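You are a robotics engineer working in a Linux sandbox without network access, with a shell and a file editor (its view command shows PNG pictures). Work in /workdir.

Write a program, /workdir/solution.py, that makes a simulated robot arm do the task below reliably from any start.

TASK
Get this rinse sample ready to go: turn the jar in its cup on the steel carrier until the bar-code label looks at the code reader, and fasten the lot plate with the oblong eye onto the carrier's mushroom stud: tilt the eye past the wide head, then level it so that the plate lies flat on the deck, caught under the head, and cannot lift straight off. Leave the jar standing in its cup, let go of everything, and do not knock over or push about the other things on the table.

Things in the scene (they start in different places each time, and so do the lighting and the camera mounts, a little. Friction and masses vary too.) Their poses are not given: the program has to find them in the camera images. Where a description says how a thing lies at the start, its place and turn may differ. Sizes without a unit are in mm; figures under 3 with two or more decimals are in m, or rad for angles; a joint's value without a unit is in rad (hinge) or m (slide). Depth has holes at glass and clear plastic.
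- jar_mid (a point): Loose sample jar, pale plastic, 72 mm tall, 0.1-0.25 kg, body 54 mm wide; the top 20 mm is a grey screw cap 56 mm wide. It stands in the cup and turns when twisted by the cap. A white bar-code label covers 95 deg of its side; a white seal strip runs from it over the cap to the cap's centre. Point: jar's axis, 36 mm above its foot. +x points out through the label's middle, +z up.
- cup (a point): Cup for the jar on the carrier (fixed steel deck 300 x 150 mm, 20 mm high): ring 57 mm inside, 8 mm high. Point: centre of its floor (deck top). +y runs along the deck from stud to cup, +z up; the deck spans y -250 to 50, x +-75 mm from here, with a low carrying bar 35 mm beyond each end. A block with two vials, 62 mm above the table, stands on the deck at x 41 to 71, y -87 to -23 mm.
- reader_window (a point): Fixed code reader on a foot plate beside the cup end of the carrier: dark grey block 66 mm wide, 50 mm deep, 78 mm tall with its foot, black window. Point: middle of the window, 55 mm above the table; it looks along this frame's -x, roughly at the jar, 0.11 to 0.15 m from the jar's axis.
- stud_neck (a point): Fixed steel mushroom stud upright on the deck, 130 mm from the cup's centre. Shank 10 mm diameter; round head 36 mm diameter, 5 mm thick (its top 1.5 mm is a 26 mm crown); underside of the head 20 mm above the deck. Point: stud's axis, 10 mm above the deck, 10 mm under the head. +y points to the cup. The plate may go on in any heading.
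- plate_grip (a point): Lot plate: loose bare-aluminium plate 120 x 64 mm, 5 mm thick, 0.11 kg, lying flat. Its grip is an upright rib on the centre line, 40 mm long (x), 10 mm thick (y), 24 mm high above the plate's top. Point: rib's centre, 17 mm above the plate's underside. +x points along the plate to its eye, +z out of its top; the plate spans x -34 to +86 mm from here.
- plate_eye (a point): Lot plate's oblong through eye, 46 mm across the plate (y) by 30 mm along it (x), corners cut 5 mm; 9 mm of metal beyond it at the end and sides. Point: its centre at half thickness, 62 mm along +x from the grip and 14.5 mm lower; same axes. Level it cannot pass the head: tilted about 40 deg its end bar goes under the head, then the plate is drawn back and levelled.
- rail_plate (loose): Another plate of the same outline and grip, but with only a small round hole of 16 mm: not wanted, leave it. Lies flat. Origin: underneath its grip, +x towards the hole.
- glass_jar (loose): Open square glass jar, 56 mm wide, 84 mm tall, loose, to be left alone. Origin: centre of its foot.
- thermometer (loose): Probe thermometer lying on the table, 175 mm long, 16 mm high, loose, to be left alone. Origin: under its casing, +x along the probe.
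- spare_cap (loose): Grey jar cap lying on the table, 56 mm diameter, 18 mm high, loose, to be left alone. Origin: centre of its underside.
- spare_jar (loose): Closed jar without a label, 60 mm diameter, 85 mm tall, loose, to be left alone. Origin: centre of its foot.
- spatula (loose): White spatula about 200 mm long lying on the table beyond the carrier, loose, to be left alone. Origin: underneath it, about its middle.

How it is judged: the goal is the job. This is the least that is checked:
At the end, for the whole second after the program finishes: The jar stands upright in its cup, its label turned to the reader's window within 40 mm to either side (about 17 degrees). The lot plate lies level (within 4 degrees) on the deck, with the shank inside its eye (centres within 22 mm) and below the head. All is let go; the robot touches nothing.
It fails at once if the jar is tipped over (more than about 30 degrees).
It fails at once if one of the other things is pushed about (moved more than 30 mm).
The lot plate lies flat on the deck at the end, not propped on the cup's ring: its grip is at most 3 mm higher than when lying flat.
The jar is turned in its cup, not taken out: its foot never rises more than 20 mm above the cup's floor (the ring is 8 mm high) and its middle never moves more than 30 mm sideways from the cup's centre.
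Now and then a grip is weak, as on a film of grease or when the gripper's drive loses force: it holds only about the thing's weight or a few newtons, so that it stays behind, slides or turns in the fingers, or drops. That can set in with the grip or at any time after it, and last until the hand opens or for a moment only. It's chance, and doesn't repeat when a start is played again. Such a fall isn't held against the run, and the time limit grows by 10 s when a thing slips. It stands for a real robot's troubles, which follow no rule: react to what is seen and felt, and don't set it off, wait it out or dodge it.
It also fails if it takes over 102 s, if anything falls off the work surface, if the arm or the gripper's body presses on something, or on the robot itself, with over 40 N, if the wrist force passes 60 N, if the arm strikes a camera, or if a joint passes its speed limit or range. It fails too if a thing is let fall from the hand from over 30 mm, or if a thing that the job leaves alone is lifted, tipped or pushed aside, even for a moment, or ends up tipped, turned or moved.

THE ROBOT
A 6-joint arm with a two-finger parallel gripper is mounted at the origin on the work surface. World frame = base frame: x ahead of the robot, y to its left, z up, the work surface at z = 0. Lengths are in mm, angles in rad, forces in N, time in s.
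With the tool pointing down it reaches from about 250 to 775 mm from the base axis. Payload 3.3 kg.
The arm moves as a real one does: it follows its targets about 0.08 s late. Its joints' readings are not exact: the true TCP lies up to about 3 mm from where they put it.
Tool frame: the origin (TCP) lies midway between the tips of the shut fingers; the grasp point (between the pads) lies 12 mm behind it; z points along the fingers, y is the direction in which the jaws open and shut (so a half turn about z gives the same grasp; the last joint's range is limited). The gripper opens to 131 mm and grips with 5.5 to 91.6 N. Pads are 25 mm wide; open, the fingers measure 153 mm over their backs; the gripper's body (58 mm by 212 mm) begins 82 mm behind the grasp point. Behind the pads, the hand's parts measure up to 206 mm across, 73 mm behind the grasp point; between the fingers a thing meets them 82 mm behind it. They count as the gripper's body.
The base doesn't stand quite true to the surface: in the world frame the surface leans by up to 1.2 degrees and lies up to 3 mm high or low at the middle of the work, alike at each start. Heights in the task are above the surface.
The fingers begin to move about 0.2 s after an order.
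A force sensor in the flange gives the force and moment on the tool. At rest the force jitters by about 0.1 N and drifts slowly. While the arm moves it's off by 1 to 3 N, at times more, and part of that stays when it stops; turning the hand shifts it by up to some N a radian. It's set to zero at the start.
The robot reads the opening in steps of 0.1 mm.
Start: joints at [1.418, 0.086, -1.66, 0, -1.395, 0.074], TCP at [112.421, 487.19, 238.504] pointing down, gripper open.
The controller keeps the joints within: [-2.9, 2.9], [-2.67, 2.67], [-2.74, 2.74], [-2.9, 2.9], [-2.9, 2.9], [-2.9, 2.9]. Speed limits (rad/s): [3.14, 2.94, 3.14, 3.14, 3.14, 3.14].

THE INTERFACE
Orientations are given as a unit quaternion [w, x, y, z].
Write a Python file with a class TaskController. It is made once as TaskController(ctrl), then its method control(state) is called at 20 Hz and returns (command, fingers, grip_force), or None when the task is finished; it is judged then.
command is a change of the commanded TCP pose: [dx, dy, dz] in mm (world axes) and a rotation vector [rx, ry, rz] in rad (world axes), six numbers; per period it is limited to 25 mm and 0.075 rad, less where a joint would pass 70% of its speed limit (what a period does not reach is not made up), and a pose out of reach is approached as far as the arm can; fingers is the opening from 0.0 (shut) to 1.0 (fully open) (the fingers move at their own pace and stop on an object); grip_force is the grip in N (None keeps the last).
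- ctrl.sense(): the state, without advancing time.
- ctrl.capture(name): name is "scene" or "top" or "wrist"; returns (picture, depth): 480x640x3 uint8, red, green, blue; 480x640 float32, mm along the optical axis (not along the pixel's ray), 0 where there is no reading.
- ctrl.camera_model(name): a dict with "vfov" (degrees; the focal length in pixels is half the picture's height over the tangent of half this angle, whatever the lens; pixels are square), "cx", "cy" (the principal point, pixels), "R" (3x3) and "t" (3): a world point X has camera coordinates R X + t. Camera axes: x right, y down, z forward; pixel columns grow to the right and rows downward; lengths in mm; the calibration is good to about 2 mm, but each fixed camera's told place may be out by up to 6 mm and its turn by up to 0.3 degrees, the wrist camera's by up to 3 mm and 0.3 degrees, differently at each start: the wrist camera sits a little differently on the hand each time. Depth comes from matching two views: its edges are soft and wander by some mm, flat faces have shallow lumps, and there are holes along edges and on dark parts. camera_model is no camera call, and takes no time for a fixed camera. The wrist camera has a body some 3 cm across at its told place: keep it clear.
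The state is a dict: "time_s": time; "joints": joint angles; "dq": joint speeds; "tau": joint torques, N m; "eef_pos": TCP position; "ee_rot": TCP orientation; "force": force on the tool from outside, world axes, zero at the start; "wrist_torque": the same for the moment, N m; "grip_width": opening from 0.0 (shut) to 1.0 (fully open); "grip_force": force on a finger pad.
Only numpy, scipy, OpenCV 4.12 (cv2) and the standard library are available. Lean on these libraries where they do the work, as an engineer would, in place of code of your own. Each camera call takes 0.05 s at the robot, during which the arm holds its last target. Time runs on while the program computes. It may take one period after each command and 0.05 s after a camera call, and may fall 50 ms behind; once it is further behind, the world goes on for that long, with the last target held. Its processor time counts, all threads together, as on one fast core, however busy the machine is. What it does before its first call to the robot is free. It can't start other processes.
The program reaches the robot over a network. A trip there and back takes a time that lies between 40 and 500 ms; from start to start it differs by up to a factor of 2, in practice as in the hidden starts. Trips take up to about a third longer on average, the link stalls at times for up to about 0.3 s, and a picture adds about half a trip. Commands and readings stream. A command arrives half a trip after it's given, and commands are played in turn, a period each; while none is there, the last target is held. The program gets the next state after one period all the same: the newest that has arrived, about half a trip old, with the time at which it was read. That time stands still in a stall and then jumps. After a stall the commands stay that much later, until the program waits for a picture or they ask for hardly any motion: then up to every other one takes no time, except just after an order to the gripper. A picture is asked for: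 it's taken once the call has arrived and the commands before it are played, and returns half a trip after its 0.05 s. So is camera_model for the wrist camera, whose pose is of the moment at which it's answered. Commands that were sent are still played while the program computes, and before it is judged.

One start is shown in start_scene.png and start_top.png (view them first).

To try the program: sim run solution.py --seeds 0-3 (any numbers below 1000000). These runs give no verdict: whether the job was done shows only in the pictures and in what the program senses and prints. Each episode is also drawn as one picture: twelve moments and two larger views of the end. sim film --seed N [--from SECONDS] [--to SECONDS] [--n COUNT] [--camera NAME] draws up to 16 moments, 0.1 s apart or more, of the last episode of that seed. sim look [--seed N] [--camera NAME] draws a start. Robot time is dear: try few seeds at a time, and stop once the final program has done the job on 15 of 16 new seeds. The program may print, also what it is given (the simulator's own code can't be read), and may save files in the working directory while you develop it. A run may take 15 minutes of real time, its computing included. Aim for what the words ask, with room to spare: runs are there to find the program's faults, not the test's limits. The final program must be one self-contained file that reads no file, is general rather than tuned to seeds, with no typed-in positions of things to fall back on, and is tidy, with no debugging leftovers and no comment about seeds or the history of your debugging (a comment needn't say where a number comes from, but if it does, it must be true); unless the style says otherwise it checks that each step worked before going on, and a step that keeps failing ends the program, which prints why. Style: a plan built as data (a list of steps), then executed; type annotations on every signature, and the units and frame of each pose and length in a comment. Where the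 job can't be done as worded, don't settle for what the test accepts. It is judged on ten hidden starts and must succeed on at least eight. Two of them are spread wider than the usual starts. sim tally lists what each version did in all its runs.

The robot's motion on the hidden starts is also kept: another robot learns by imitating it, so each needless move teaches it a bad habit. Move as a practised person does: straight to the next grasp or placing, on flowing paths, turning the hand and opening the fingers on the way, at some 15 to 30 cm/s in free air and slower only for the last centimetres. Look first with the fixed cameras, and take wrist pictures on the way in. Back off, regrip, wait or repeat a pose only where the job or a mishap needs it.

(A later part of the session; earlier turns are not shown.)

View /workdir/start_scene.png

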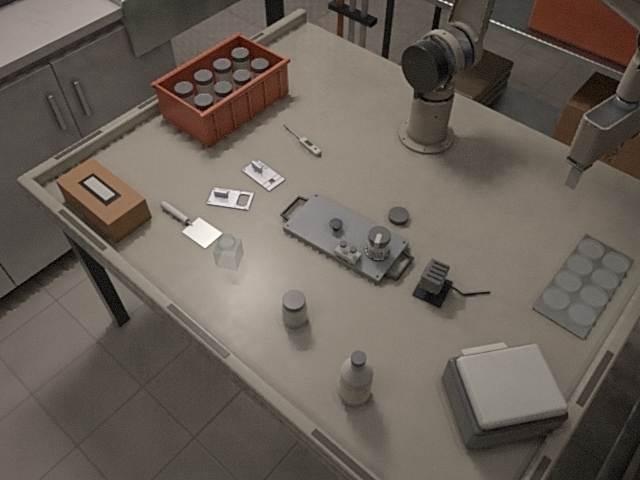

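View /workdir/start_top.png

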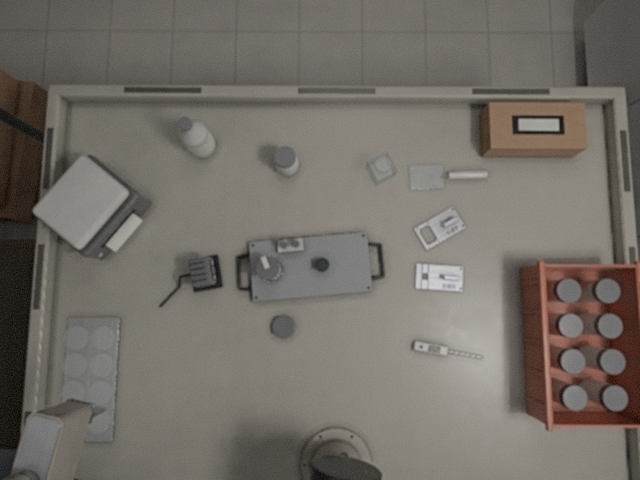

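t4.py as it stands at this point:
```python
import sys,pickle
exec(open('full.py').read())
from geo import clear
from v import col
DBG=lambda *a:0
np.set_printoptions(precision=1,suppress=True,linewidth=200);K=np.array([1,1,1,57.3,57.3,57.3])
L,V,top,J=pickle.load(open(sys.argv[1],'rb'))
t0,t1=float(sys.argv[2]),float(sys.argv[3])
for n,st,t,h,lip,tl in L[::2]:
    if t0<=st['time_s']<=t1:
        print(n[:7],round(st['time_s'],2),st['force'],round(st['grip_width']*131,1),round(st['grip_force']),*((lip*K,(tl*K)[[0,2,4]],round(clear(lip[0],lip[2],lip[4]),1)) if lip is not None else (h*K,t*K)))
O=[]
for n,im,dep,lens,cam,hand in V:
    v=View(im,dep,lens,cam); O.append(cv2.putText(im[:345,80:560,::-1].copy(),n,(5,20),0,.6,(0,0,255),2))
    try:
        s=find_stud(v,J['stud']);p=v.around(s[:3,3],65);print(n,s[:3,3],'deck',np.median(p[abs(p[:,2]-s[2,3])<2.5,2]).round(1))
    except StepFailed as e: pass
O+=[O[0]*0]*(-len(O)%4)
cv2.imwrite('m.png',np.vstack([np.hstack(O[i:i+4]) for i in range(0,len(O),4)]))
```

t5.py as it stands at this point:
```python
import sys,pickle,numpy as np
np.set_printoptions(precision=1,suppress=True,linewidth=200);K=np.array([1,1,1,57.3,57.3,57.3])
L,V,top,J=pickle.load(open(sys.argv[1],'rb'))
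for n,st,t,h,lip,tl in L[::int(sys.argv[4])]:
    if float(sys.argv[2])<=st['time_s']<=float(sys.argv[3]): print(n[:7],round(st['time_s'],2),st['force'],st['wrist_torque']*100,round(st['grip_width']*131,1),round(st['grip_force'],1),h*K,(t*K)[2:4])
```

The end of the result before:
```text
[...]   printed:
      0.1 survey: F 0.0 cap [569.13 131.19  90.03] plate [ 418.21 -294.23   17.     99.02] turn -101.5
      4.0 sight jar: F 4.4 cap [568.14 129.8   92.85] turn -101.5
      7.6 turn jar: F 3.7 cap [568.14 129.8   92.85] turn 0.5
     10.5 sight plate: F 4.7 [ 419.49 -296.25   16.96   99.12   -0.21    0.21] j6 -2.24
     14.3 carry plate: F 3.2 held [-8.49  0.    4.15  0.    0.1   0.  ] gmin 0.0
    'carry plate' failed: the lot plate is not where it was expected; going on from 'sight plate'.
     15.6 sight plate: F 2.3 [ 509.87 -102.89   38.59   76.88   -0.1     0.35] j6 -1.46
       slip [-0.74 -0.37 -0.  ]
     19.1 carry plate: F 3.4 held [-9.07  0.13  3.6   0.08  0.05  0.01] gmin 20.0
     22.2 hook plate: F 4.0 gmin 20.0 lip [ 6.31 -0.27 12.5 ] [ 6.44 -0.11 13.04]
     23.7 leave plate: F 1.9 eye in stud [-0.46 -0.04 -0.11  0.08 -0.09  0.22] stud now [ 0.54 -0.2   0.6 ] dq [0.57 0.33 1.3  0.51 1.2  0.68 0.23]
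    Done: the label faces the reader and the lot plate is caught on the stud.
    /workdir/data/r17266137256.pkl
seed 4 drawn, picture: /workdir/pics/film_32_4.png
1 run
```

```bash
cd /workdir; python3 t4.py data/r17225429462.pkl 16.7 19.8 | cut -c1-130; python3 t5.py data/r17195065392.pkl 14.6 17.2 2; python3 t5.py data/r17203782492.pkl 12.3 14.4 2 | cut -c1-75;python3 t5.py data/r17203782492.pkl 18.7 19.6 1; sim film --seed 3 --from 16.8 --to 21.5 --n 16 --camera wrist;  sim film --seed 11 --from 11 --to 18 --n 16 --camera wrist
```

```text
hook pl 16.78 [-0.   0.2 -3. ] 9.9 20 [17.9  1.   9.8  0.2 39.4  0.3] [ 6.8 11.8 32. ] 3.9
hook pl 16.88 [-0.5  0.5 -2.9] 9.9 20 [12.9  0.8 10.3  0.1 38.8  0.2] [ 6.7 11.9 29.2] 4.1
hook pl 16.98 [-0.1  0.6 -1.8] 9.9 20 [ 9.  -0.4 11.6  0.1 38.2  0. ] [ 6.7 11.9 26.7] 4.0
hook pl 17.05 [-0.   0.8 -1.5] 9.9 20 [ 7.1 -0.9 11.9  0.2 37.1 -0. ] [ 6.7 11.9 24.4] 2.1
hook pl 17.18 [ 0.1  1.  -1.3] 10.6 0 [ 6.7 -0.2 12.   0.1 33.6  0. ] [ 6.7 11.8 22.1] 1.7
hook pl 17.28 [ 0.1 -0.5 -1.8] 12.7 0 [ 6.3 -0.6 13.   0.  30.7 -0.1] [ 6.7 11.7 19.8] 1.3
hook pl 17.38 [-0.8  4.4  4.9] 9.7 20 [ 6.3 -0.8 13.5 -0.  28.  -0.1] [ 6.7 11.7 17.5] 1.3
hook pl 17.48 [-4.9 11.2 16.1] 9.7 20 [ 7.2 -1.5 14.6 -0.  25.7 -0.2] [ 6.8 13.4 24.9] 0.9
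remedy 17.57 [-8.3 15.5 26.4] 9.8 20 [ 8.3 -2.4 15.9  0.  23.4 -0.4] [ 6.7 13.9 26.9] -0.5
remedy 17.68 [-6.8 13.6 29. ] 9.9 20 [ 8.7 -3.1 16.6  0.  21.1 -0.4] [ 6.7 13.9 26.9] -1.3
remedy 18.3 [ 0.2 -0.1 -2. ] 9.8 20 [11.6 -0.7 13.4 -0.3 20.6  0.4] [12.8 12.8 21. ] 0.4
remedy 18.43 [-0.2 -0.6 -2. ] 9.8 20 [12.2 -1.1 14.  -0.3 20.6  0.4] [13.9 12.7 22.7] 1.0
remedy 18.51 [ 0.3 -0.6 -1.9] 9.8 20 [12.6 -1.1 14.  -0.2 20.6  0.4] [15.9 12.5 25.9] 1.0
remedy 18.6 [-0.  -0.2 -2.1] 9.8 20 [12.9 -0.9 13.6 -0.2 20.6  0.4] [18.2 12.2 29.4] 0.7
remedy 18.73 [ 0.3 -0.4 -2.5] 9.8 20 [13.  -0.8 13.4 -0.2 20.8  0.4] [20.4 12.  32.8] 0.6
remedy 18.77 [-0.5 -0.6 -2.2] 9.8 20 [12.9 -0.8 13.6 -0.2 21.1  0.4] [22.6 11.8 36.2] 0.8
remedy 18.9 [ 0.4 -1.  -2. ] 9.8 20 [14.  -1.  14.2 -0.3 23.8  0.3] [24.3 14.8 38.9] 1.3
remedy 19.02 [ 0.3 -0.8 -1.9] 9.8 20 [17.4 -1.  13.4 -0.1 27.9  0.2] [24.8 25.2 39.9] 2.4
remedy 19.12 [-0.1 -0.5 -2.8] 9.8 20 [19.9 -0.6 12.6  0.  30.9  0.2] [20.5 35.7 38.6] 3.0
remedy 19.19 [-0.6 -1.1 -2.3] 9.8 20 [21.1 -0.4 12.5 -0.  32.9  0.1] [ 8.6 39.3 35.1] 3.8
remedy 19.32 [ 0.4 -0.5 -3.4] 9.8 20 [23.8 -0.2 12.8  0.1 37.1  0.1] [-6.7 39.5 30.5] 5.9
remedy 19.43 [-1.1  0.1 -3.6] 9.8 20 [25.5  0.6 16.5  0.4 39.5  0.3] [-21.7  39.7  25.9] 8.3
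remedy 19.52 [-0.2  0.2 -4.9] 9.8 20 [25.2  0.7 25.8  0.6 39.8  0.5] [-32.   37.9  21.3] 7.6
remedy 19.62 [-0.2  2.6 -0.4] 9.8 20 [19.7 -1.7 37.6  0.6 37.9  0.2] [-35.   33.3  16.7] 12.2
remedy 19.73 [ 0.4  0.8 -0.9] 9.8 20 [ 6.8 -2.1 40.8  0.6 33.7  0. ] [-35.   27.5  12.2] 10.9
remedy 19.78 [ 0.4 -2.6 -1.1] 9.8 20 [-3.1 -1.3 41.4  0.5 31.   0.1] [-35.   21.6   7.6] 11.8
carry plate [456.8 106.2  17.9] deck 18.0
remedy [456.1 106.   18.6] deck 18.9
sight plate [456.9 106.5  18.6] deck 18.7
carry plate [456.3 106.3  17.4] deck 17.5
leave plate [456.4 106.4  18.3] deck 18.5
regrip  14.62 [ 0.6  2.  -1. ] [ 78.2 -20.1  -2.2] 9.8 20.0 [ 429.5 -103.8   43.8   74.9   29.7    0.1] [37.7 75.1]
regrip  14.73 [ 0.3  1.7 -0.5] [ 73.8 -22.5  -1.4] 9.8 20.0 [ 429.4 -104.1   40.6   75.    29.8    0. ] [37.7 75.1]
regrip  14.82 [ 0.3  1.8 -0.5] [ 75.2 -22.6  -0.9] 9.8 20.0 [ 429.6 -104.    39.2   75.    29.8   -0. ] [37.7 75.1]
regrip  14.93 [0.5 1.7 0.1] [ 76.2 -22.4  -1.1] 9.8 20.0 [ 429.6 -104.    38.4   75.    29.8   -0. ] [37.6 75.1]
regrip  15.03 [ 0.3  1.6 -0. ] [ 75.1 -22.3  -3. ] 9.8 20.0 [ 429.6 -104.    38.3   75.    29.8   -0. ] [37.3 75.1]
regrip  15.1 [0.4 1.9 1. ] [ 66.8 -19.6  -1.4] 13.6 0.0 [ 429.7 -104.    38.3   75.    29.8   -0. ] [36.8 75.1]
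regrip  15.22 [0.1 2.1 0.8] [ 65.3 -19.5  -1.1] 33.1 0.0 [ 430.1 -103.8   37.9   75.3   29.7    0. ] [36.3 75.1]
regrip  15.32 [ 0.5  1.9 -0.7] [ 68.8 -19.8  -2.9] 35.6 0.0 [ 429.7 -102.8   35.6   75.8   28.5    0.3] [35.7 75.1]
regrip  15.43 [ 0.3  1.9 -0. ] [ 60.7 -18.3  -2.5] 36.0 0.0 [ 429.  -102.3   34.6   75.8   25.4    0.4] [35.2 75.1]
regrip  15.53 [0.5 1.9 0.2] [ 48.9 -14.8  -2.1] 36.0 0.0 [ 429.  -102.4   34.7   75.7   21.     0.4] [34.6 75.1]
regrip  15.6 [0.6 1.6 1.3] [ 39.7 -13.8  -1.8] 36.0 0.0 [ 429.1 -102.6   34.9   75.6   17.6    0.3] [34.3 75.1]
regrip  15.72 [0.2 0.2 1.4] [ 29.4 -11.5  -1.1] 36.0 0.0 [ 429.1 -102.9   34.7   75.5   12.2    0.2] [34.1 75.1]
regrip  15.82 [0.3 0.2 0.6] [ 16.2 -10.1  -0.9] 36.0 0.0 [ 428.7 -103.    34.    75.5    7.6    0.2] [34.1 75.1]
regrip  15.92 [ 0.1 -0.9  0.2] [ 4.9 -5.5  0.3] 36.0 0.0 [ 426.8 -103.    32.4   75.3    3.6    0.4] [34.1 75.1]
regrip  16.03 [0.3 0.  0.4] [-1.5 -1.4  1.2] 36.0 0.0 [ 424.9 -103.4   30.8   75.1    0.9    0.5] [34.1 75.1]
regrip  16.12 [ 0.5 -0.3 -0.2] [-1.5 -3.5  0.1] 35.1 0.0 [ 425.3 -103.7   30.9   75.1    0.2    0.5] [34.1 75.1]
regrip  16.23 [-0.3 -0.3 -0.5] [ -6.6 -21.3   0.5] 16.2 1.1 [ 426.9 -103.9   32.1   75.2    0.1    0.3] [34.1 75.1]
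carry p 16.33 [ 0.6  0.  -0.6] [ 0.2 -4.   0.6] 9.9 20.0 [ 428.1 -103.8   33.1   75.2    0.     0.2] [35.2 75.1]
carry p 16.43 [-0.1  0.3 -0.9] [ 1.7 -2.7 -0.2] 9.9 20.0 [ 428.7 -103.8   33.6   75.2    0.     0.1] [41.1 75.2]
carry p 16.52 [-0.  -0.2 -0.8] [-0.1 -3.  -0.3] 9.9 20.0 [ 429.  -104.    34.    75.2   -0.     0.1] [52.7 75.2]
carry p 16.62 [-0.5  0.4 -1.5] [ 1.2 -3.3 -0.3] 9.9 20.0 [ 429.4 -104.2   34.4   75.1   -0.    -0. ] [67.1 75.2]
carry p 16.73 [-0.7 -0.8 -1.8] [-7.6 -5.9  0.4] 9.9 20.0 [ 430.  -104.    37.1   75.    -0.    -0.1] [78.3 75.2]
carry p 16.83 [-0.6 -0.7 -1.5] [-5.3  1.1  0.8] 9.9 20.0 [429.4 -98.9  46.5  74.9   0.    0.2] [84.9 75.2]
carry p 16.93 [-2.5 -9.9 -0.5] [-238.5   59.1    5.9] 9.9 20.0 [431.  -92.7  59.7  75.    0.2   0.2] [88.4 75.2]
carry p 17.02 [-2.3 -8.4  0.2] [-179.1   48.8    5.9] 9.8 20.0 [433.5 -85.5  74.   74.8   0.8   0.1] [91.3 75.1]
carry p 17.12 [ 0.5 -0.3 -0.6] [12.9 -8.6 -0.1] 9.8 20.0 [435.5 -82.7  84.1  74.7   3.1  -0.2] [93.9 75.1]
carry p 12.3 [ 0.7 -1.8 -2.6] [30.6  3.  -3.1] 9.8 20.0 [ 520.4 -394.5   16
carry p 12.39 [-0.4 -0.8 -2.5] [34.6 11.3 -4.1] 9.8 20.0 [ 518.4 -394.1   2
carry p 12.5 [-1.  -2.  -1.5] [30.1 12.5 -5.8] 9.8 20.0 [ 516.  -392.1   38
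carry p 12.57 [-1.3 -1.8 -1.3] [29.4 10.4 -5.3] 9.8 20.0 [ 515.6 -389.4   5
carry p 12.69 [ 0.9 -2.6 -1.9] [23.4 10.9 -5.5] 9.8 20.0 [ 518.  -382.5   7
carry p 12.8 [ 2.1 -2.7  0.2] [15.2  5.7 -2.8] 9.8 20.0 [ 521.9 -368.7   88
carry p 12.91 [ 1.6 -2.5  0.9] [34.9 16.1 -6.8] 9.8 20.0 [ 523.1 -343.6   9
carry p 12.96 [ 0.9 -1.6  0.5] [41.9  9.6 -4.4] 9.8 20.0 [ 525.  -330.2   9
carry p 13.09 [-0.2 -0.8 -1. ] [51.9  3.  -4.4] 9.8 20.0 [ 533.  -294.1   9
carry p 13.19 [-0.   4.5 -0.8] [97.   1.  -1.4] 9.8 20.0 [ 537.8 -269.9   9
carry p 13.29 [-0.7 -4.6 -2. ] [33.5 14.1 -8.7] 9.8 20.0 [ 540.4 -257.3   9
carry p 13.41 [-0.3 -1.8  0.6] [58.1  2.  -3.4] 9.8 20.0 [ 544.5 -229.6   9
carry p 13.51 [-1.1 -1.  -0.9] [72.2  3.6 -6. ] 9.8 20.0 [ 547.2 -200.7   9
carry p 13.58 [ 0.4 -2.6 -1.1] [75.6 -2.7 -5.6] 9.8 20.0 [ 550.9 -179.6   9
carry p 13.68 [-0.6 -0.8 -1.2] [78.4 -7.  -6.1] 9.8 20.0 [ 556.  -153.8   9
carry p 13.81 [-0.9 -0.3 -1.5] [ 94.  -15.8  -4.4] 9.8 20.0 [ 563.1 -118.9 
carry p 13.91 [ 0.7  0.6 -0.2] [ 90.7 -21.   -2.9] 9.9 8.5 [ 567.5 -101.1  
carry p 14.0 [ 0.1  1.1 -1.4] [ 94.  -22.6  -1.3] 9.8 20.0 [569.6 -92.2 100
carry p 14.11 [-0.2 -0.4 -0.8] [ 91.  -19.2  -3.5] 9.8 20.0 [569.3 -87.9 10
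grip pl 18.75 [-0.4 -0.1 -0.1] [ 1.4 -5.1 -0.7] 33.3 0.0 [566.3 -96.2  34.7  78.   -0.    0. ] [34.6 78. ]
grip pl 18.79 [-0.8 -0.2  0.2] [ 0.5 -3.5 -1.4] 26.5 0.0 [566.3 -96.2  34.7  78.   -0.    0. ] [34.6 78. ]
grip pl 18.86 [-0.5 -0.2  0. ] [ 0.1 -5.2 -2. ] 12.6 0.0 [566.3 -96.2  34.7  78.   -0.    0. ] [34.6 78. ]
carry p 18.9 [-0.9 -0.3 -0.4] [ 0.2 -5.8 -1.4] 9.8 20.0 [566.3 -96.2  34.7  78.   -0.    0. ] [34.9 78. ]
carry p 18.95 [-0.6 -0.4 -0. ] [-0.1 -6.3 -2.3] 9.8 20.0 [566.3 -96.2  34.7  78.   -0.    0. ] [36.3 78. ]
carry p 18.99 [-0.5 -0.3 -0.4] [ 0.1 -6.7 -2. ] 9.8 20.0 [566.3 -96.2  34.7  78.   -0.    0. ] [39.1 78. ]
carry p 19.02 [-0.9 -0.2 -0.1] [-1.2 -6.1 -1.5] 9.8 20.0 [566.3 -96.2  34.7  78.   -0.    0. ] [43.6 78. ]
carry p 19.1 [-0.8 -0.  -0.4] [ 0.3 -4.1 -2. ] 9.9 5.5 [566.3 -96.2  34.7  78.   -0.    0. ] [49.8 78. ]
carry p 19.15 [-0.8 -0.3 -0.1] [ 0.7 -4.1 -1.7] 9.9 3.8 [566.3 -96.2  34.7  78.   -0.    0. ] [57.4 78. ]
carry p 19.2 [-0.7 -0.2 -0.3] [ 0.5 -1.9 -2.3] 9.9 3.7 [566.3 -96.2  34.7  78.   -0.    0. ] [65.4 78. ]
carry p 19.23 [-0.6 -0.4  0.1] [ 0.3 -4.6 -1.6] 9.9 3.7 [566.3 -96.2  34.7  78.   -0.    0. ] [72.7 78. ]
carry p 19.3 [ 0.3 -0.2 -0.7] [ -2.4 -17.2  -0.8] 9.9 3.7 [566.4 -96.2  35.   78.   -0.   -0. ] [78.7 78. ]
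carry p 19.35 [-0.4  0.3 -1.5] [  0.6 -10.4  -1.4] 9.9 3.7 [565.1 -96.   36.6  78.   -0.    0.1] [83.2 78. ]
carry p 19.41 [-0.8 -0.  -1.6] [ 2.4 -1.6 -0.8] 9.9 3.7 [563.3 -95.7  41.   78.   -0.    0.4] [86.5 78. ]
carry p 19.43 [-0.5  0.3 -1. ] [ 0.8 -0.8  0. ] 9.9 3.7 [562.9 -95.6  44.   78.   -0.    0.4] [88.8 78. ]
sight p 19.51 [-1.1 -0.7 -0.1] [ 0.1  0.4 -0.7] 3.6 0.0 [563.8 -95.2  56.3  77.9  -0.1   0.4] [89.3 78. ]
sight p 19.55 [ 0.2 -0.2  0.1] [ 3.6 -4.3 -2. ] 1.5 0.0 [565.2 -94.7  63.9  77.8   0.    0.2] [90.6 78. ]
sight p 19.58 [-0.2  0.4  0.5] [ 0.5 -4.4 -2.6] 0.8 0.0 [566.1 -94.7  69.6  77.7   0.3   0. ] [93.1 78. ]
picture: /workdir/pics/part_1_3.png
picture: /workdir/pics/part_2_11.png
```

View /workdir/pics/part_2_11.png

```bash
cd /workdir; sed -n '/- the arm$/,$p' solution.py
```

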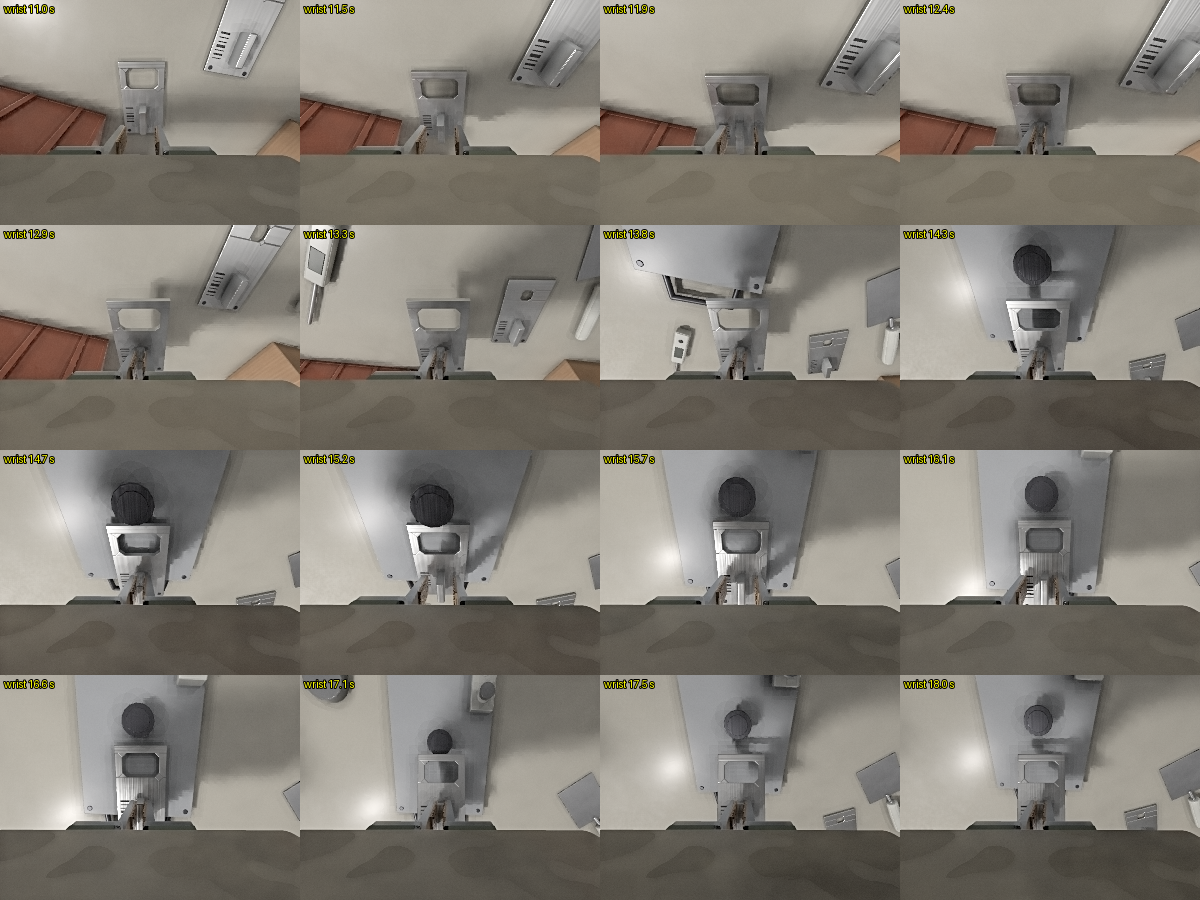

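```text
# ---------------------------------------------------------------- the arm

class Leg(NamedTuple):
    """One stretch of a path."""
    goal: Coords
    speed: float            # mm/s
    turn_rate: float = 1.3  # rad/s


def sample_path(start: Coords, legs: Sequence[Leg], blend: float) -> Array:
    """Coords for each period; the ends and corners are rounded over blend seconds."""
    corners, times = [start], [0.0]
    for leg in legs:
        change = leg.goal - corners[-1]
        times.append(times[-1] + max(np.linalg.norm(change[:3]) / leg.speed,
                                     np.linalg.norm(change[3:]) / leg.turn_rate, 1e-3))
        corners.append(leg.goal)
    window = np.sin(np.linspace(0, np.pi, round(blend / PERIOD) + 1)[1:-1])
    ticks = PERIOD * np.arange(2 - len(window), np.ceil(times[-1] / PERIOD) + len(window))
    return np.column_stack([np.convolve(np.interp(ticks, times, values), window / window.sum(),
                                        "valid") for values in np.transpose(corners)])


def easing(start: Coords, leg: Leg) -> list[Leg]:
    """The leg with its last 15 mm slowed, so that the arm arrives without swaying."""
    share = 15.0 / max(np.linalg.norm(leg.goal[:3] - start[:3]), 15.0)
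    return [leg._replace(goal=leg.goal + share * (start - leg.goal)), leg._replace(speed=60.0)]


class Arm:
    """Moves the hand in the table frame, and takes the wrist camera's pictures."""

    def __init__(self, ctrl: Any) -> None:
        self.ctrl = ctrl
        self.table = np.eye(4)          # pose of the table frame in the world
        self.lens = ctrl.camera_model("wrist")
        self.state = ctrl.sense()
        self.mount = np.linalg.inv(self.hand()) @ camera_pose(self.lens)   # in the hand frame
        self.target = coords_of(self.hand())
        self.yaw_offset = self.target[3] + self.state["joints"][5] - bearing(self.target)
        self.opening = FULL_OPENING     # mm, as ordered

    def hand(self) -> Pose:
        """The hand's pose as last read."""
        rotation = Rotation.from_quat(np.roll(self.state["ee_rot"], -1)).as_matrix()
        return np.linalg.inv(self.table) @ make_pose(rotation, self.state["eef_pos"]) @ TOOL_IN_HAND

    def gap(self) -> float:
        """The fingers' opening (mm) as last read."""
        return self.state["grip_width"] * FULL_OPENING

    def holds_something(self) -> bool:
        """Whether something keeps the shut fingers apart."""
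        return self.gap() > RIB_WIDTH / 2

    def middle_yaw(self, position: Array) -> float:
        """The hand's yaw over a position with the last joint in the middle of its range."""
        return bearing(position) + self.yaw_offset

    def reach(self, hand: Pose) -> Coords:
        """Coords for a hand pose, turned no further than the last joint allows."""
        middle = self.middle_yaw(hand[:3, 3])
        coords = coords_of(hand, middle)
        coords[3] = np.clip(coords[3], middle - WRIST_RANGE, middle + WRIST_RANGE)
        return coords

    def look(self) -> View:
        """A wrist picture, taken at rest; a target that was not reached is given up."""
        picture, depth = self.ctrl.capture("wrist")
        self.state = self.ctrl.sense()
        hand = self.hand()
        if np.abs(self.state["dq"]).max() < 0.03 and np.linalg.norm(into(hand, self.target[:3])) > 4:
            self.target = coords_of(hand, self.target[3])
        return View(picture, depth, self.lens, hand @ self.mount)

    def command(self, goal: Coords) -> Command:
        """The command (world axes) that moves the target on to goal."""
        old, new = self.table @ pose_of(*self.target), self.table @ pose_of(*goal)
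        self.target = goal
        turn = Rotation.from_matrix(new[:3, :3] @ old[:3, :3].T).as_rotvec()
        return np.append(new[:3, 3] - old[:3, 3], turn), self.opening / FULL_OPENING, GRIP_FORCE

    def hold(self, seconds: float = 0.2) -> Motion:
        """Keep the target; by default for as long as the arm takes to settle."""
        for _ in range(round(seconds / PERIOD)):
            yield self.command(self.target)

    def move(self, legs: Sequence[Leg], blend: float = 0.4, steered: Pose = np.eye(4),
             force_limit: float = 25.0) -> Motion:
        """Lead a frame (its pose given in the hand frame) along the legs.  Fails when what is
        held is lost, or when the force changes by more than force_limit (N)."""
        start = coords_of(pose_of(*self.target) @ steered, self.target[3])
        resting_force = self.state["force"]
        for goal in sample_path(start, legs, blend):
            yield self.command(coords_of(pose_of(*goal) @ np.linalg.inv(steered), goal[3]))
            require(self.opening > 0 or self.holds_something(), "the hand has lost its hold")
            if np.linalg.norm(self.state["force"] - resting_force) > force_limit:
                touched = Leg(coords_of(self.hand(), self.target[3]), FREE_SPEED)
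                yield from map(self.command, sample_path(self.target, [touched], 2 * PERIOD))
                raise StepFailed("the hand has met something")

    def grip(self, legs: Sequence[Leg], width: float) -> Motion:
        """Move in, and shut the fingers until they press on a thing of this width (mm).
        The order is given just before arriving, as the fingers start late."""
        for command in self.move(legs):
            yield command
            left = np.abs(legs[-1].goal - self.target)
            if left[:3].max() < 3 and left[3:].max() < 0.03:
                self.opening = 0.0
        deadline = self.state["time_s"] + 1.6
        while abs(self.gap() - width) > 3 or self.state["grip_force"] < GRIP_FORCE / 2:
            require(self.state["time_s"] < deadline,
                    f"no firm grip: {self.gap():.1f} mm, {self.state['grip_force']:.1f} N")
            yield self.command(self.target)

    def release(self, opening: float) -> Motion:
        """Open the fingers (mm), waiting only until they have begun to move."""
        self.opening = opening
        yield from self.hold(0.25)


# ---------------------------------------------------------------- the plate's way onto the stud

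class Station(NamedTuple):
    """A place of the eye's lip on the way onto the stud, and the pace of getting there."""
    x: float                # mm, stud frame
    z: float                # mm, stud frame
    tilt: float             # degrees, nose down
    speed: float            # mm/s
    turn_rate: float        # rad/s


BEFORE_STUD = Station(-35, 40, 22, FREE_SPEED, 0.8)     # both eye and head are in view
PAST_HEAD = Station(25, 39, 40, NEAR_SPEED, 0.8)
BELOW_HEAD = Station(25, 11.5, 40, 70, 0.6)
AT_SHANK = Station(7, 11.5, 38, 45, 0.6)
LEVELLING = (Station(6.7, 12, 28, 40, 0.5),
             Station(6.7, 11.5, 12, 40, 0.4),           # the eye's heel has passed the rim
             Station(13, 5, 0, 40, 0.5),
             Station(15, 0.5, 0, 20, 0.5))              # flat, the shank in the eye's middle
OVER_DECK = Station(-35, 30, 0, FREE_SPEED, 0.8)
SET_ASIDE = (Station(-35, 12, 0, NEAR_SPEED, 0.8),
             Station(-35, 1.5, 0, 30, 0.5))             # flat on the deck, short of the stud


def is_hooked(plate: Pose, stud: Pose) -> bool:
    """Whether the eye's end bar lies beyond the shank and under the head."""
    local = np.linalg.inv(stud) @ plate
    lip = transform(local, EYE_LIP)
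    beyond, aside, _ = into(pose_of(yaw=bearing(local[:, 0])), lip)
    return bool(0 < beyond < 28 and abs(aside) < 20 and lip[2] < HEAD_UNDERSIDE - 2)


def is_caught(plate: Pose, stud: Pose) -> bool:
    """Whether the whole eye has passed the head."""
    heel = into(stud, transform(plate, EYE_HEEL))
    return is_hooked(plate, stud) and heel[2] < HEAD_UNDERSIDE - 2


def is_fastened(plate: Pose, stud: Pose) -> bool:
    """Whether the plate lies flat on the deck with the shank in its eye."""
    above_deck = into(stud, plate[:3, 3])[2] + PLATE_BOTTOM
    return is_caught(plate, stud) and tilt_of(plate) < np.radians(3) and above_deck < 3


def way_from_under_head(plate: Pose, stud: Pose) -> Array:
    """The level shift (mm) that an unhooked plate needs before it can be lifted."""
    shank = into(plate, stud[:3, 3])
    nearest = np.clip(shank[:2], PLATE_OUTLINE.min(axis=0), PLATE_OUTLINE.max(axis=0))
    offset = transform(plate, np.append(nearest, PLATE_BOTTOM)) - stud[:3, 3]
    distance = np.linalg.norm(offset[:2])
    if offset[2] > HEAD_UNDERSIDE - 2 or not 1 < distance < HEAD_RADIUS + 6:
        return np.zeros(3)
    return np.append(offset[:2], 0) * ((HEAD_RADIUS + 8) / distance - 1)


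def rib_grasp(plate: Pose, lean: float) -> Pose:
    """The hand's pose on the rib, near the centre of mass, leaned towards the eye."""
    return plate @ pose_of(x=8.0, z=9.0 * abs(np.sin(lean)) - 4.0, pitch=lean)


def choose_lean(plate: Pose, obstacles: Array, camera: Array) -> tuple[float, float]:
    """The least lean that keeps the gripper's body and the camera (mm, hand frame) clear of the
    obstacles' points, and the room (mm, counted up to 12) that it leaves."""
    options = []
    for lean in np.radians([0, 6, -6, 12, -12, 24, 30, 36, 42, 48]):
        points = into(rib_grasp(plate, lean), obstacles)
        from_body = np.linalg.norm((np.abs(points - BODY_CENTRE) - BODY_HALF_SIZE).clip(0), axis=1)
        from_camera = np.linalg.norm(points - camera, axis=1) - CAMERA_RADIUS
        options.append((lean, np.minimum(from_body, from_camera).min(initial=12.0)))
    return max(options, key=lambda option: option[1])


# ---------------------------------------------------------------- the steps

class Job:
    """What is known of the scene, and the actions that the plan is made of."""

    cap: Array              # centre of the jar cap's top
    window: Array           # the reader's window (x, y)
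    turn: float             # rad about z that the jar has still to turn
    stud: Pose
    plate: Pose             # where the lot plate last lay
    lean: float             # rad, of the hand towards the eye when it took the plate
    held: Pose              # the gripped plate, in the hand frame
    obstacles: Array        # points of the tall things on the table

    def __init__(self, ctrl: Any) -> None:
        self.ctrl = ctrl
        self.arm = Arm(ctrl)
        self.sight_height = SIGHT_HEIGHT    # mm above the plate's grasp

    def survey(self) -> Motion:
        """Find the table and everything on it with the top camera."""
        arm, model = self.arm, self.ctrl.camera_model("top")
        picture, depth = self.ctrl.capture("top")
        arm.table = find_table(View(picture, depth, model, camera_pose(model)))
        arm.target = coords_of(arm.hand())
        view = View(picture, depth, model, np.linalg.inv(arm.table) @ camera_pose(model))
        self.cap, self.stud = find_carrier(view)
        self.window = find_window(view, self.cap, self.stud)
        self.turn = self.turn_left(view)
        self.plate = find_plates(view)[0]
        tall = opened(view.heights() > 55, 3) & (view.points[..., 2] < 200)
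        self.obstacles = view.points[tall][::3]
        yield from ()

    def turn_left(self, view: View) -> float:
        """The shortest turn that brings the label to face the reader's window."""
        return wrap(bearing(self.window - self.cap[:2]) - find_label(view, self.cap))

    def over_cap(self, height: float, yaw: float) -> Coords:
        """Coords height mm above the cap's grasp, at the nearest yaw with room for the turn."""
        middle = self.arm.middle_yaw(self.cap) - self.turn / 2
        room = WRIST_RANGE - abs(self.turn) / 2
        return np.array([*self.cap[:2], self.cap[2] - CAP_GRIP_DEPTH + height,
                         np.clip(yaw, middle - room, middle + room), 0.0, 0.0])

    def sight_jar(self) -> Motion:
        """Come over the jar; there, true the wrist camera on the fingers and measure the cap."""
        arm = self.arm
        yaw = (arm.target[3] + arm.reach(self.plate)[3] - self.turn) / 2
        approach = Leg(self.over_cap(SIGHT_HEIGHT, yaw), FREE_SPEED)
        yield from arm.move(easing(arm.target, approach), blend=0.5)
        yield from arm.hold()
        view = arm.look()
        arm.mount = pose_of(*-mount_error(view, arm.hand(), arm.gap())) @ arm.mount
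        view = View(view.picture, view.depth, view.lens, arm.hand() @ arm.mount)
        cap = find_disc(view, self.cap, CAP_RADIUS)
        survey_error = pose_of(*(cap - self.cap))
        self.cap, self.window = cap, self.window + survey_error[:2, 3]
        self.stud, self.plate = survey_error @ self.stud, survey_error @ self.plate
        self.obstacles = transform(survey_error, self.obstacles)
        self.turn += wrap(self.turn_left(view) - self.turn)

    def grip_jar(self) -> Motion:
        arm = self.arm
        arm.opening = CAP_OPENING
        yield from arm.grip([Leg(self.over_cap(0.0, arm.target[3]), NEAR_SPEED)], 2 * CAP_RADIUS)

    def turn_jar(self) -> Motion:
        """Twist the cap, let go, and read the seal strip while the fingers part."""
        arm = self.arm
        yield from arm.move([Leg(arm.target + (0, 0, 0, self.turn, 0, 0), NEAR_SPEED)])
        self.turn = 0.0
        yield from arm.release(CAP_OPENING)
        self.turn = self.turn_left(arm.look())

    def check_label(self) -> Motion:
        require(self.label_faces_reader(), f"the label is {np.degrees(self.turn):.0f} degrees off")
        yield from ()

    def label_faces_reader(self) -> bool:
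        return abs(self.turn) < LABEL_TOLERANCE

    def let_go_of_jar(self) -> Motion:
        yield from self.arm.release(FULL_OPENING)

    def sight_plate(self) -> Motion:
        """Come over the plate, in an arc if it is far, and measure how it lies."""
        arm = self.arm
        lean, _ = choose_lean(self.plate, self.obstacles, arm.mount[:3, 3])
        goal = arm.reach(raised(rib_grasp(self.plate, min(lean, HOOKING_LEAN)), self.sight_height))
        distance = flat_distance(goal, arm.target)
        legs = [Leg(goal, NEAR_SPEED, 0.8)]
        if distance > 120:
            climb, descent = arm.target.copy(), goal + (arm.target - goal) * 50 / distance
            climb[2] = descent[2] = max(CRUISE_HEIGHT, goal[2])
            legs = [Leg(climb, 200.0), Leg(descent, FREE_SPEED, 1.1), Leg(goal, 200.0)]
        for command in arm.move(legs):
            if flat_distance(arm.target, self.cap) > 3 * CAP_RADIUS:
                arm.opening = RIB_OPENING
            yield command
        yield from self.look_at_plate()
        self.sight_height = SIGHT_HEIGHT

    def look_at_plate(self) -> Motion:
        yield from self.arm.hold()
        view = self.arm.look()
        self.plate = search_plate(view, self.plate)
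        self.stud = settle_on_deck(view, self.stud)

    def widen_view(self) -> Motion:
        """Have the next look for the plate taken from higher up and further back."""
        self.sight_height += 45.0
        self.plate = self.plate @ pose_of(x=-25.0)
        yield from ()

    def grip_plate(self) -> Motion:
        """Come in along the fingers and take the rib."""
        arm = self.arm
        self.lean, room = choose_lean(self.plate, self.obstacles, arm.mount[:3, 3])
        require(room > 3, "there is no room for the hand at the plate")
        grasp = rib_grasp(self.plate, self.lean)
        yield from self.take_rib([Leg(arm.reach(grasp @ pose_of(z=35)), NEAR_SPEED, 0.7),
                                  Leg(arm.reach(grasp), 110.0)])

    def take_rib(self, legs: Sequence[Leg]) -> Motion:
        """Shut the fingers on the rib, which centres and squares it between them."""
        yield from self.arm.grip(legs, RIB_WIDTH)
        x, _, z, _, pitch, _ = coords_of(np.linalg.inv(self.arm.hand()) @ self.plate)
        self.held = pose_of(x=x, z=z, pitch=pitch)

    def grasp_suits_hooking(self) -> bool:
        return self.lean < HOOKING_LEAN

    def shift_plate(self) -> Motion:
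        """Bring a plate taken from a tight spot onto the deck, where there is room."""
        yield from self.lead_lip([*self.way_to(OVER_DECK), *map(self.leg_to, SET_ASIDE)],
                                 blend=0.4, force_limit=25.0)
        self.plate = pose_of(*self.arm.target) @ self.held

    def regrip_plate(self) -> Motion:
        """Swing the open hand upright about the rib and take it again."""
        yield from self.arm.release(RIB_OPENING)
        yield from self.take_rib([Leg(self.arm.reach(rib_grasp(self.plate, 0.0)), NEAR_SPEED, 0.8)])

    def held_plate(self) -> Pose:
        return self.arm.hand() @ self.held

    def leg_to(self, station: Station) -> Leg:
        lip = self.stud @ pose_of(x=station.x, z=station.z, pitch=np.radians(station.tilt))
        return Leg(self.arm.reach(lip), station.speed, station.turn_rate)

    def lead_lip(self, legs: Sequence[Leg], blend: float = 0.3,
                 force_limit: float = 15.0) -> Motion:
        """Move the held plate by its eye's lip."""
        yield from self.arm.move(legs, blend, self.held @ pose_of(*EYE_LIP), force_limit)

    def way_to(self, station: Station) -> list[Leg]:
        """The lip's legs from wherever the plate is held to a station short of the stud."""
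        plate, arrival = self.held_plate(), self.leg_to(station)
        if is_hooked(plate, self.stud):
            return [self.leg_to(BELOW_HEAD), self.leg_to(PAST_HEAD), arrival]
        loose = coords_of(plate @ pose_of(*EYE_LIP), self.arm.target[3])
        loose[:3] += way_from_under_head(plate, self.stud) + (0.0, 0.0, 2.0)
        along_fingers = pose_of(yaw=loose[3], pitch=self.lean)[:3, 2]
        lifted = loose.copy()
        lifted[:3] += along_fingers / along_fingers[2] * max(CARRY_HEIGHT - loose[2], 5.0)
        return [Leg(loose, 60.0), Leg(lifted, 180.0), *easing(lifted, arrival)]

    def carry_plate(self) -> Motion:
        """Bring the plate before the stud, and measure both in one picture."""
        yield from self.lead_lip(self.way_to(BEFORE_STUD), blend=0.4, force_limit=25.0)
        yield from self.arm.hold(0.3)
        view = self.arm.look()
        expected = self.held_plate()
        plate = fit_plate(view, expected)
        self.held = np.linalg.inv(self.arm.hand()) @ plate
        self.stud = find_stud(view, self.stud)
        x, _, z, _, pivot, _ = coords_of(np.linalg.inv(expected) @ plate)
        require(np.hypot(x, z) < 5 and abs(pivot) < np.radians(12),
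                "the plate has slipped in the fingers")

    def hook_plate(self) -> Motion:
        """Dip the end bar behind the head, draw it back to the shank and level the plate."""
        if is_caught(self.held_plate(), self.stud):
            stations = LEVELLING[-2:]
        elif self.plate_is_hooked():
            stations = (AT_SHANK, *LEVELLING)
        else:
            stations = (PAST_HEAD, BELOW_HEAD, AT_SHANK, *LEVELLING)
        yield from self.lead_lip([self.leg_to(station) for station in stations])

    def plate_is_hooked(self) -> bool:
        return is_hooked(self.held_plate(), self.stud)

    def plate_is_fastened(self) -> bool:
        return is_fastened(self.plate, self.stud)

    def let_go_of_plate(self) -> Motion:
        yield from self.arm.release(RIB_OPENING)

    def leave_plate(self) -> Motion:
        """Let go, rise, and see that the plate lies flat and caught."""
        self.plate = pose_of(*self.arm.target) @ self.held
        yield from self.let_go_of_plate()
        yield from self.sight_plate()
        require(self.plate_is_fastened(), "the plate does not lie flat round the shank")

    def lay_plate_down(self) -> Motion:
        """See how the plate now sits in the fingers, and lay it flat on the deck."""
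        yield from self.arm.hold()
        view = self.arm.look()
        with suppress(StepFailed):
            self.held = np.linalg.inv(self.arm.hand()) @ fit_plate(view, self.held_plate())
        x, y, _ = into(self.stud, transform(self.held_plate(), EYE_LIP))
        if is_caught(self.held_plate(), self.stud):
            legs = [*map(self.leg_to, LEVELLING[-2:])]
        elif -70 < x < -28 and abs(y) < 30:
            legs = [*map(self.leg_to, SET_ASIDE)]
        else:
            legs = [*self.way_to(BEFORE_STUD), *map(self.leg_to, SET_ASIDE)]
        yield from self.lead_lip(legs)

    def free_hand(self) -> Motion:
        """After a mishap: put the plate down for a fresh grip, or note where it fell."""
        arm = self.arm
        if arm.holds_something():
            with suppress(StepFailed):
                yield from self.lay_plate_down()
        if arm.holds_something():
            self.plate = pose_of(*arm.target) @ self.held
            yield from arm.release(RIB_OPENING)
        else:
            x, y, _, yaw, _, _ = coords_of(self.held_plate())
            self.plate = pose_of(x, y, self.stud[2, 3] - PLATE_BOTTOM, yaw)
            arm.opening = RIB_OPENING
            yield from self.widen_view()


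# ---------------------------------------------------------------- the plan

class Step(NamedTuple):
    name: str
    action: Callable[[], Motion]                    # raises StepFailed if it has not worked
    resume_at: str                                  # the step to go on with after a failure
    remedy: Callable[[], Motion] | None = None      # what to do first
    skip_if: Sequence[Callable[[], bool]] = ()


def build_plan(job: Job) -> list[Step]:
    turned, upright = job.label_faces_reader, job.grasp_suits_hooking
    hooked, done = job.plate_is_hooked, job.plate_is_fastened
    return [
        Step("survey", job.survey, "survey", job.arm.hold),
        Step("sight jar", job.sight_jar, "sight jar"),
        Step("grip jar", job.grip_jar, "sight jar", job.let_go_of_jar, [turned]),
        Step("turn jar", job.turn_jar, "sight jar", job.let_go_of_jar, [turned]),
        Step("check label", job.check_label, "grip jar"),
        Step("sight plate", job.sight_plate, "sight plate", job.widen_view),
        Step("grip plate", job.grip_plate, "sight plate", job.let_go_of_plate, [done]),
        Step("shift plate", job.shift_plate, "sight plate", job.free_hand, [done, upright]),
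        Step("regrip plate", job.regrip_plate, "sight plate", job.let_go_of_plate, [done, upright]),
        Step("carry plate", job.carry_plate, "sight plate", job.free_hand, [done, hooked]),
        Step("hook plate", job.hook_plate, "sight plate", job.free_hand, [done]),
        Step("leave plate", job.leave_plate, "sight plate", None, [done]),
    ]


def execute(plan: Sequence[Step]) -> Motion:
    """Run the steps in turn, going back after a failure; one that keeps failing ends the run."""
    names = [step.name for step in plan]
    failures = dict.fromkeys(names, 0)
    index = 0
    while index < len(plan):
        step = plan[index]
        try:
            if not any(condition() for condition in step.skip_if):
                yield from step.action()
            index += 1
        except StepFailed as failure:
            failures[step.name] += 1
            if failures[step.name] == MAX_FAILURES:
                print(f"Giving up: '{step.name}' keeps failing: {failure}.")
                return
            print(f"'{step.name}' failed: {failure}; going on from '{step.resume_at}'.")
            if step.remedy is not None:
                with suppress(StepFailed):
                    yield from step.remedy()
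            index = names.index(step.resume_at)
    print("Done: the label faces the reader and the lot plate is caught on the stud.")


class TaskController:
    def __init__(self, ctrl: Any) -> None:
        self.job = Job(ctrl)
        self.commands = execute(build_plan(self.job))

    def control(self, state: dict[str, Any]) -> Command | None:
        self.job.arm.state = state
        return next(self.commands, None)
```

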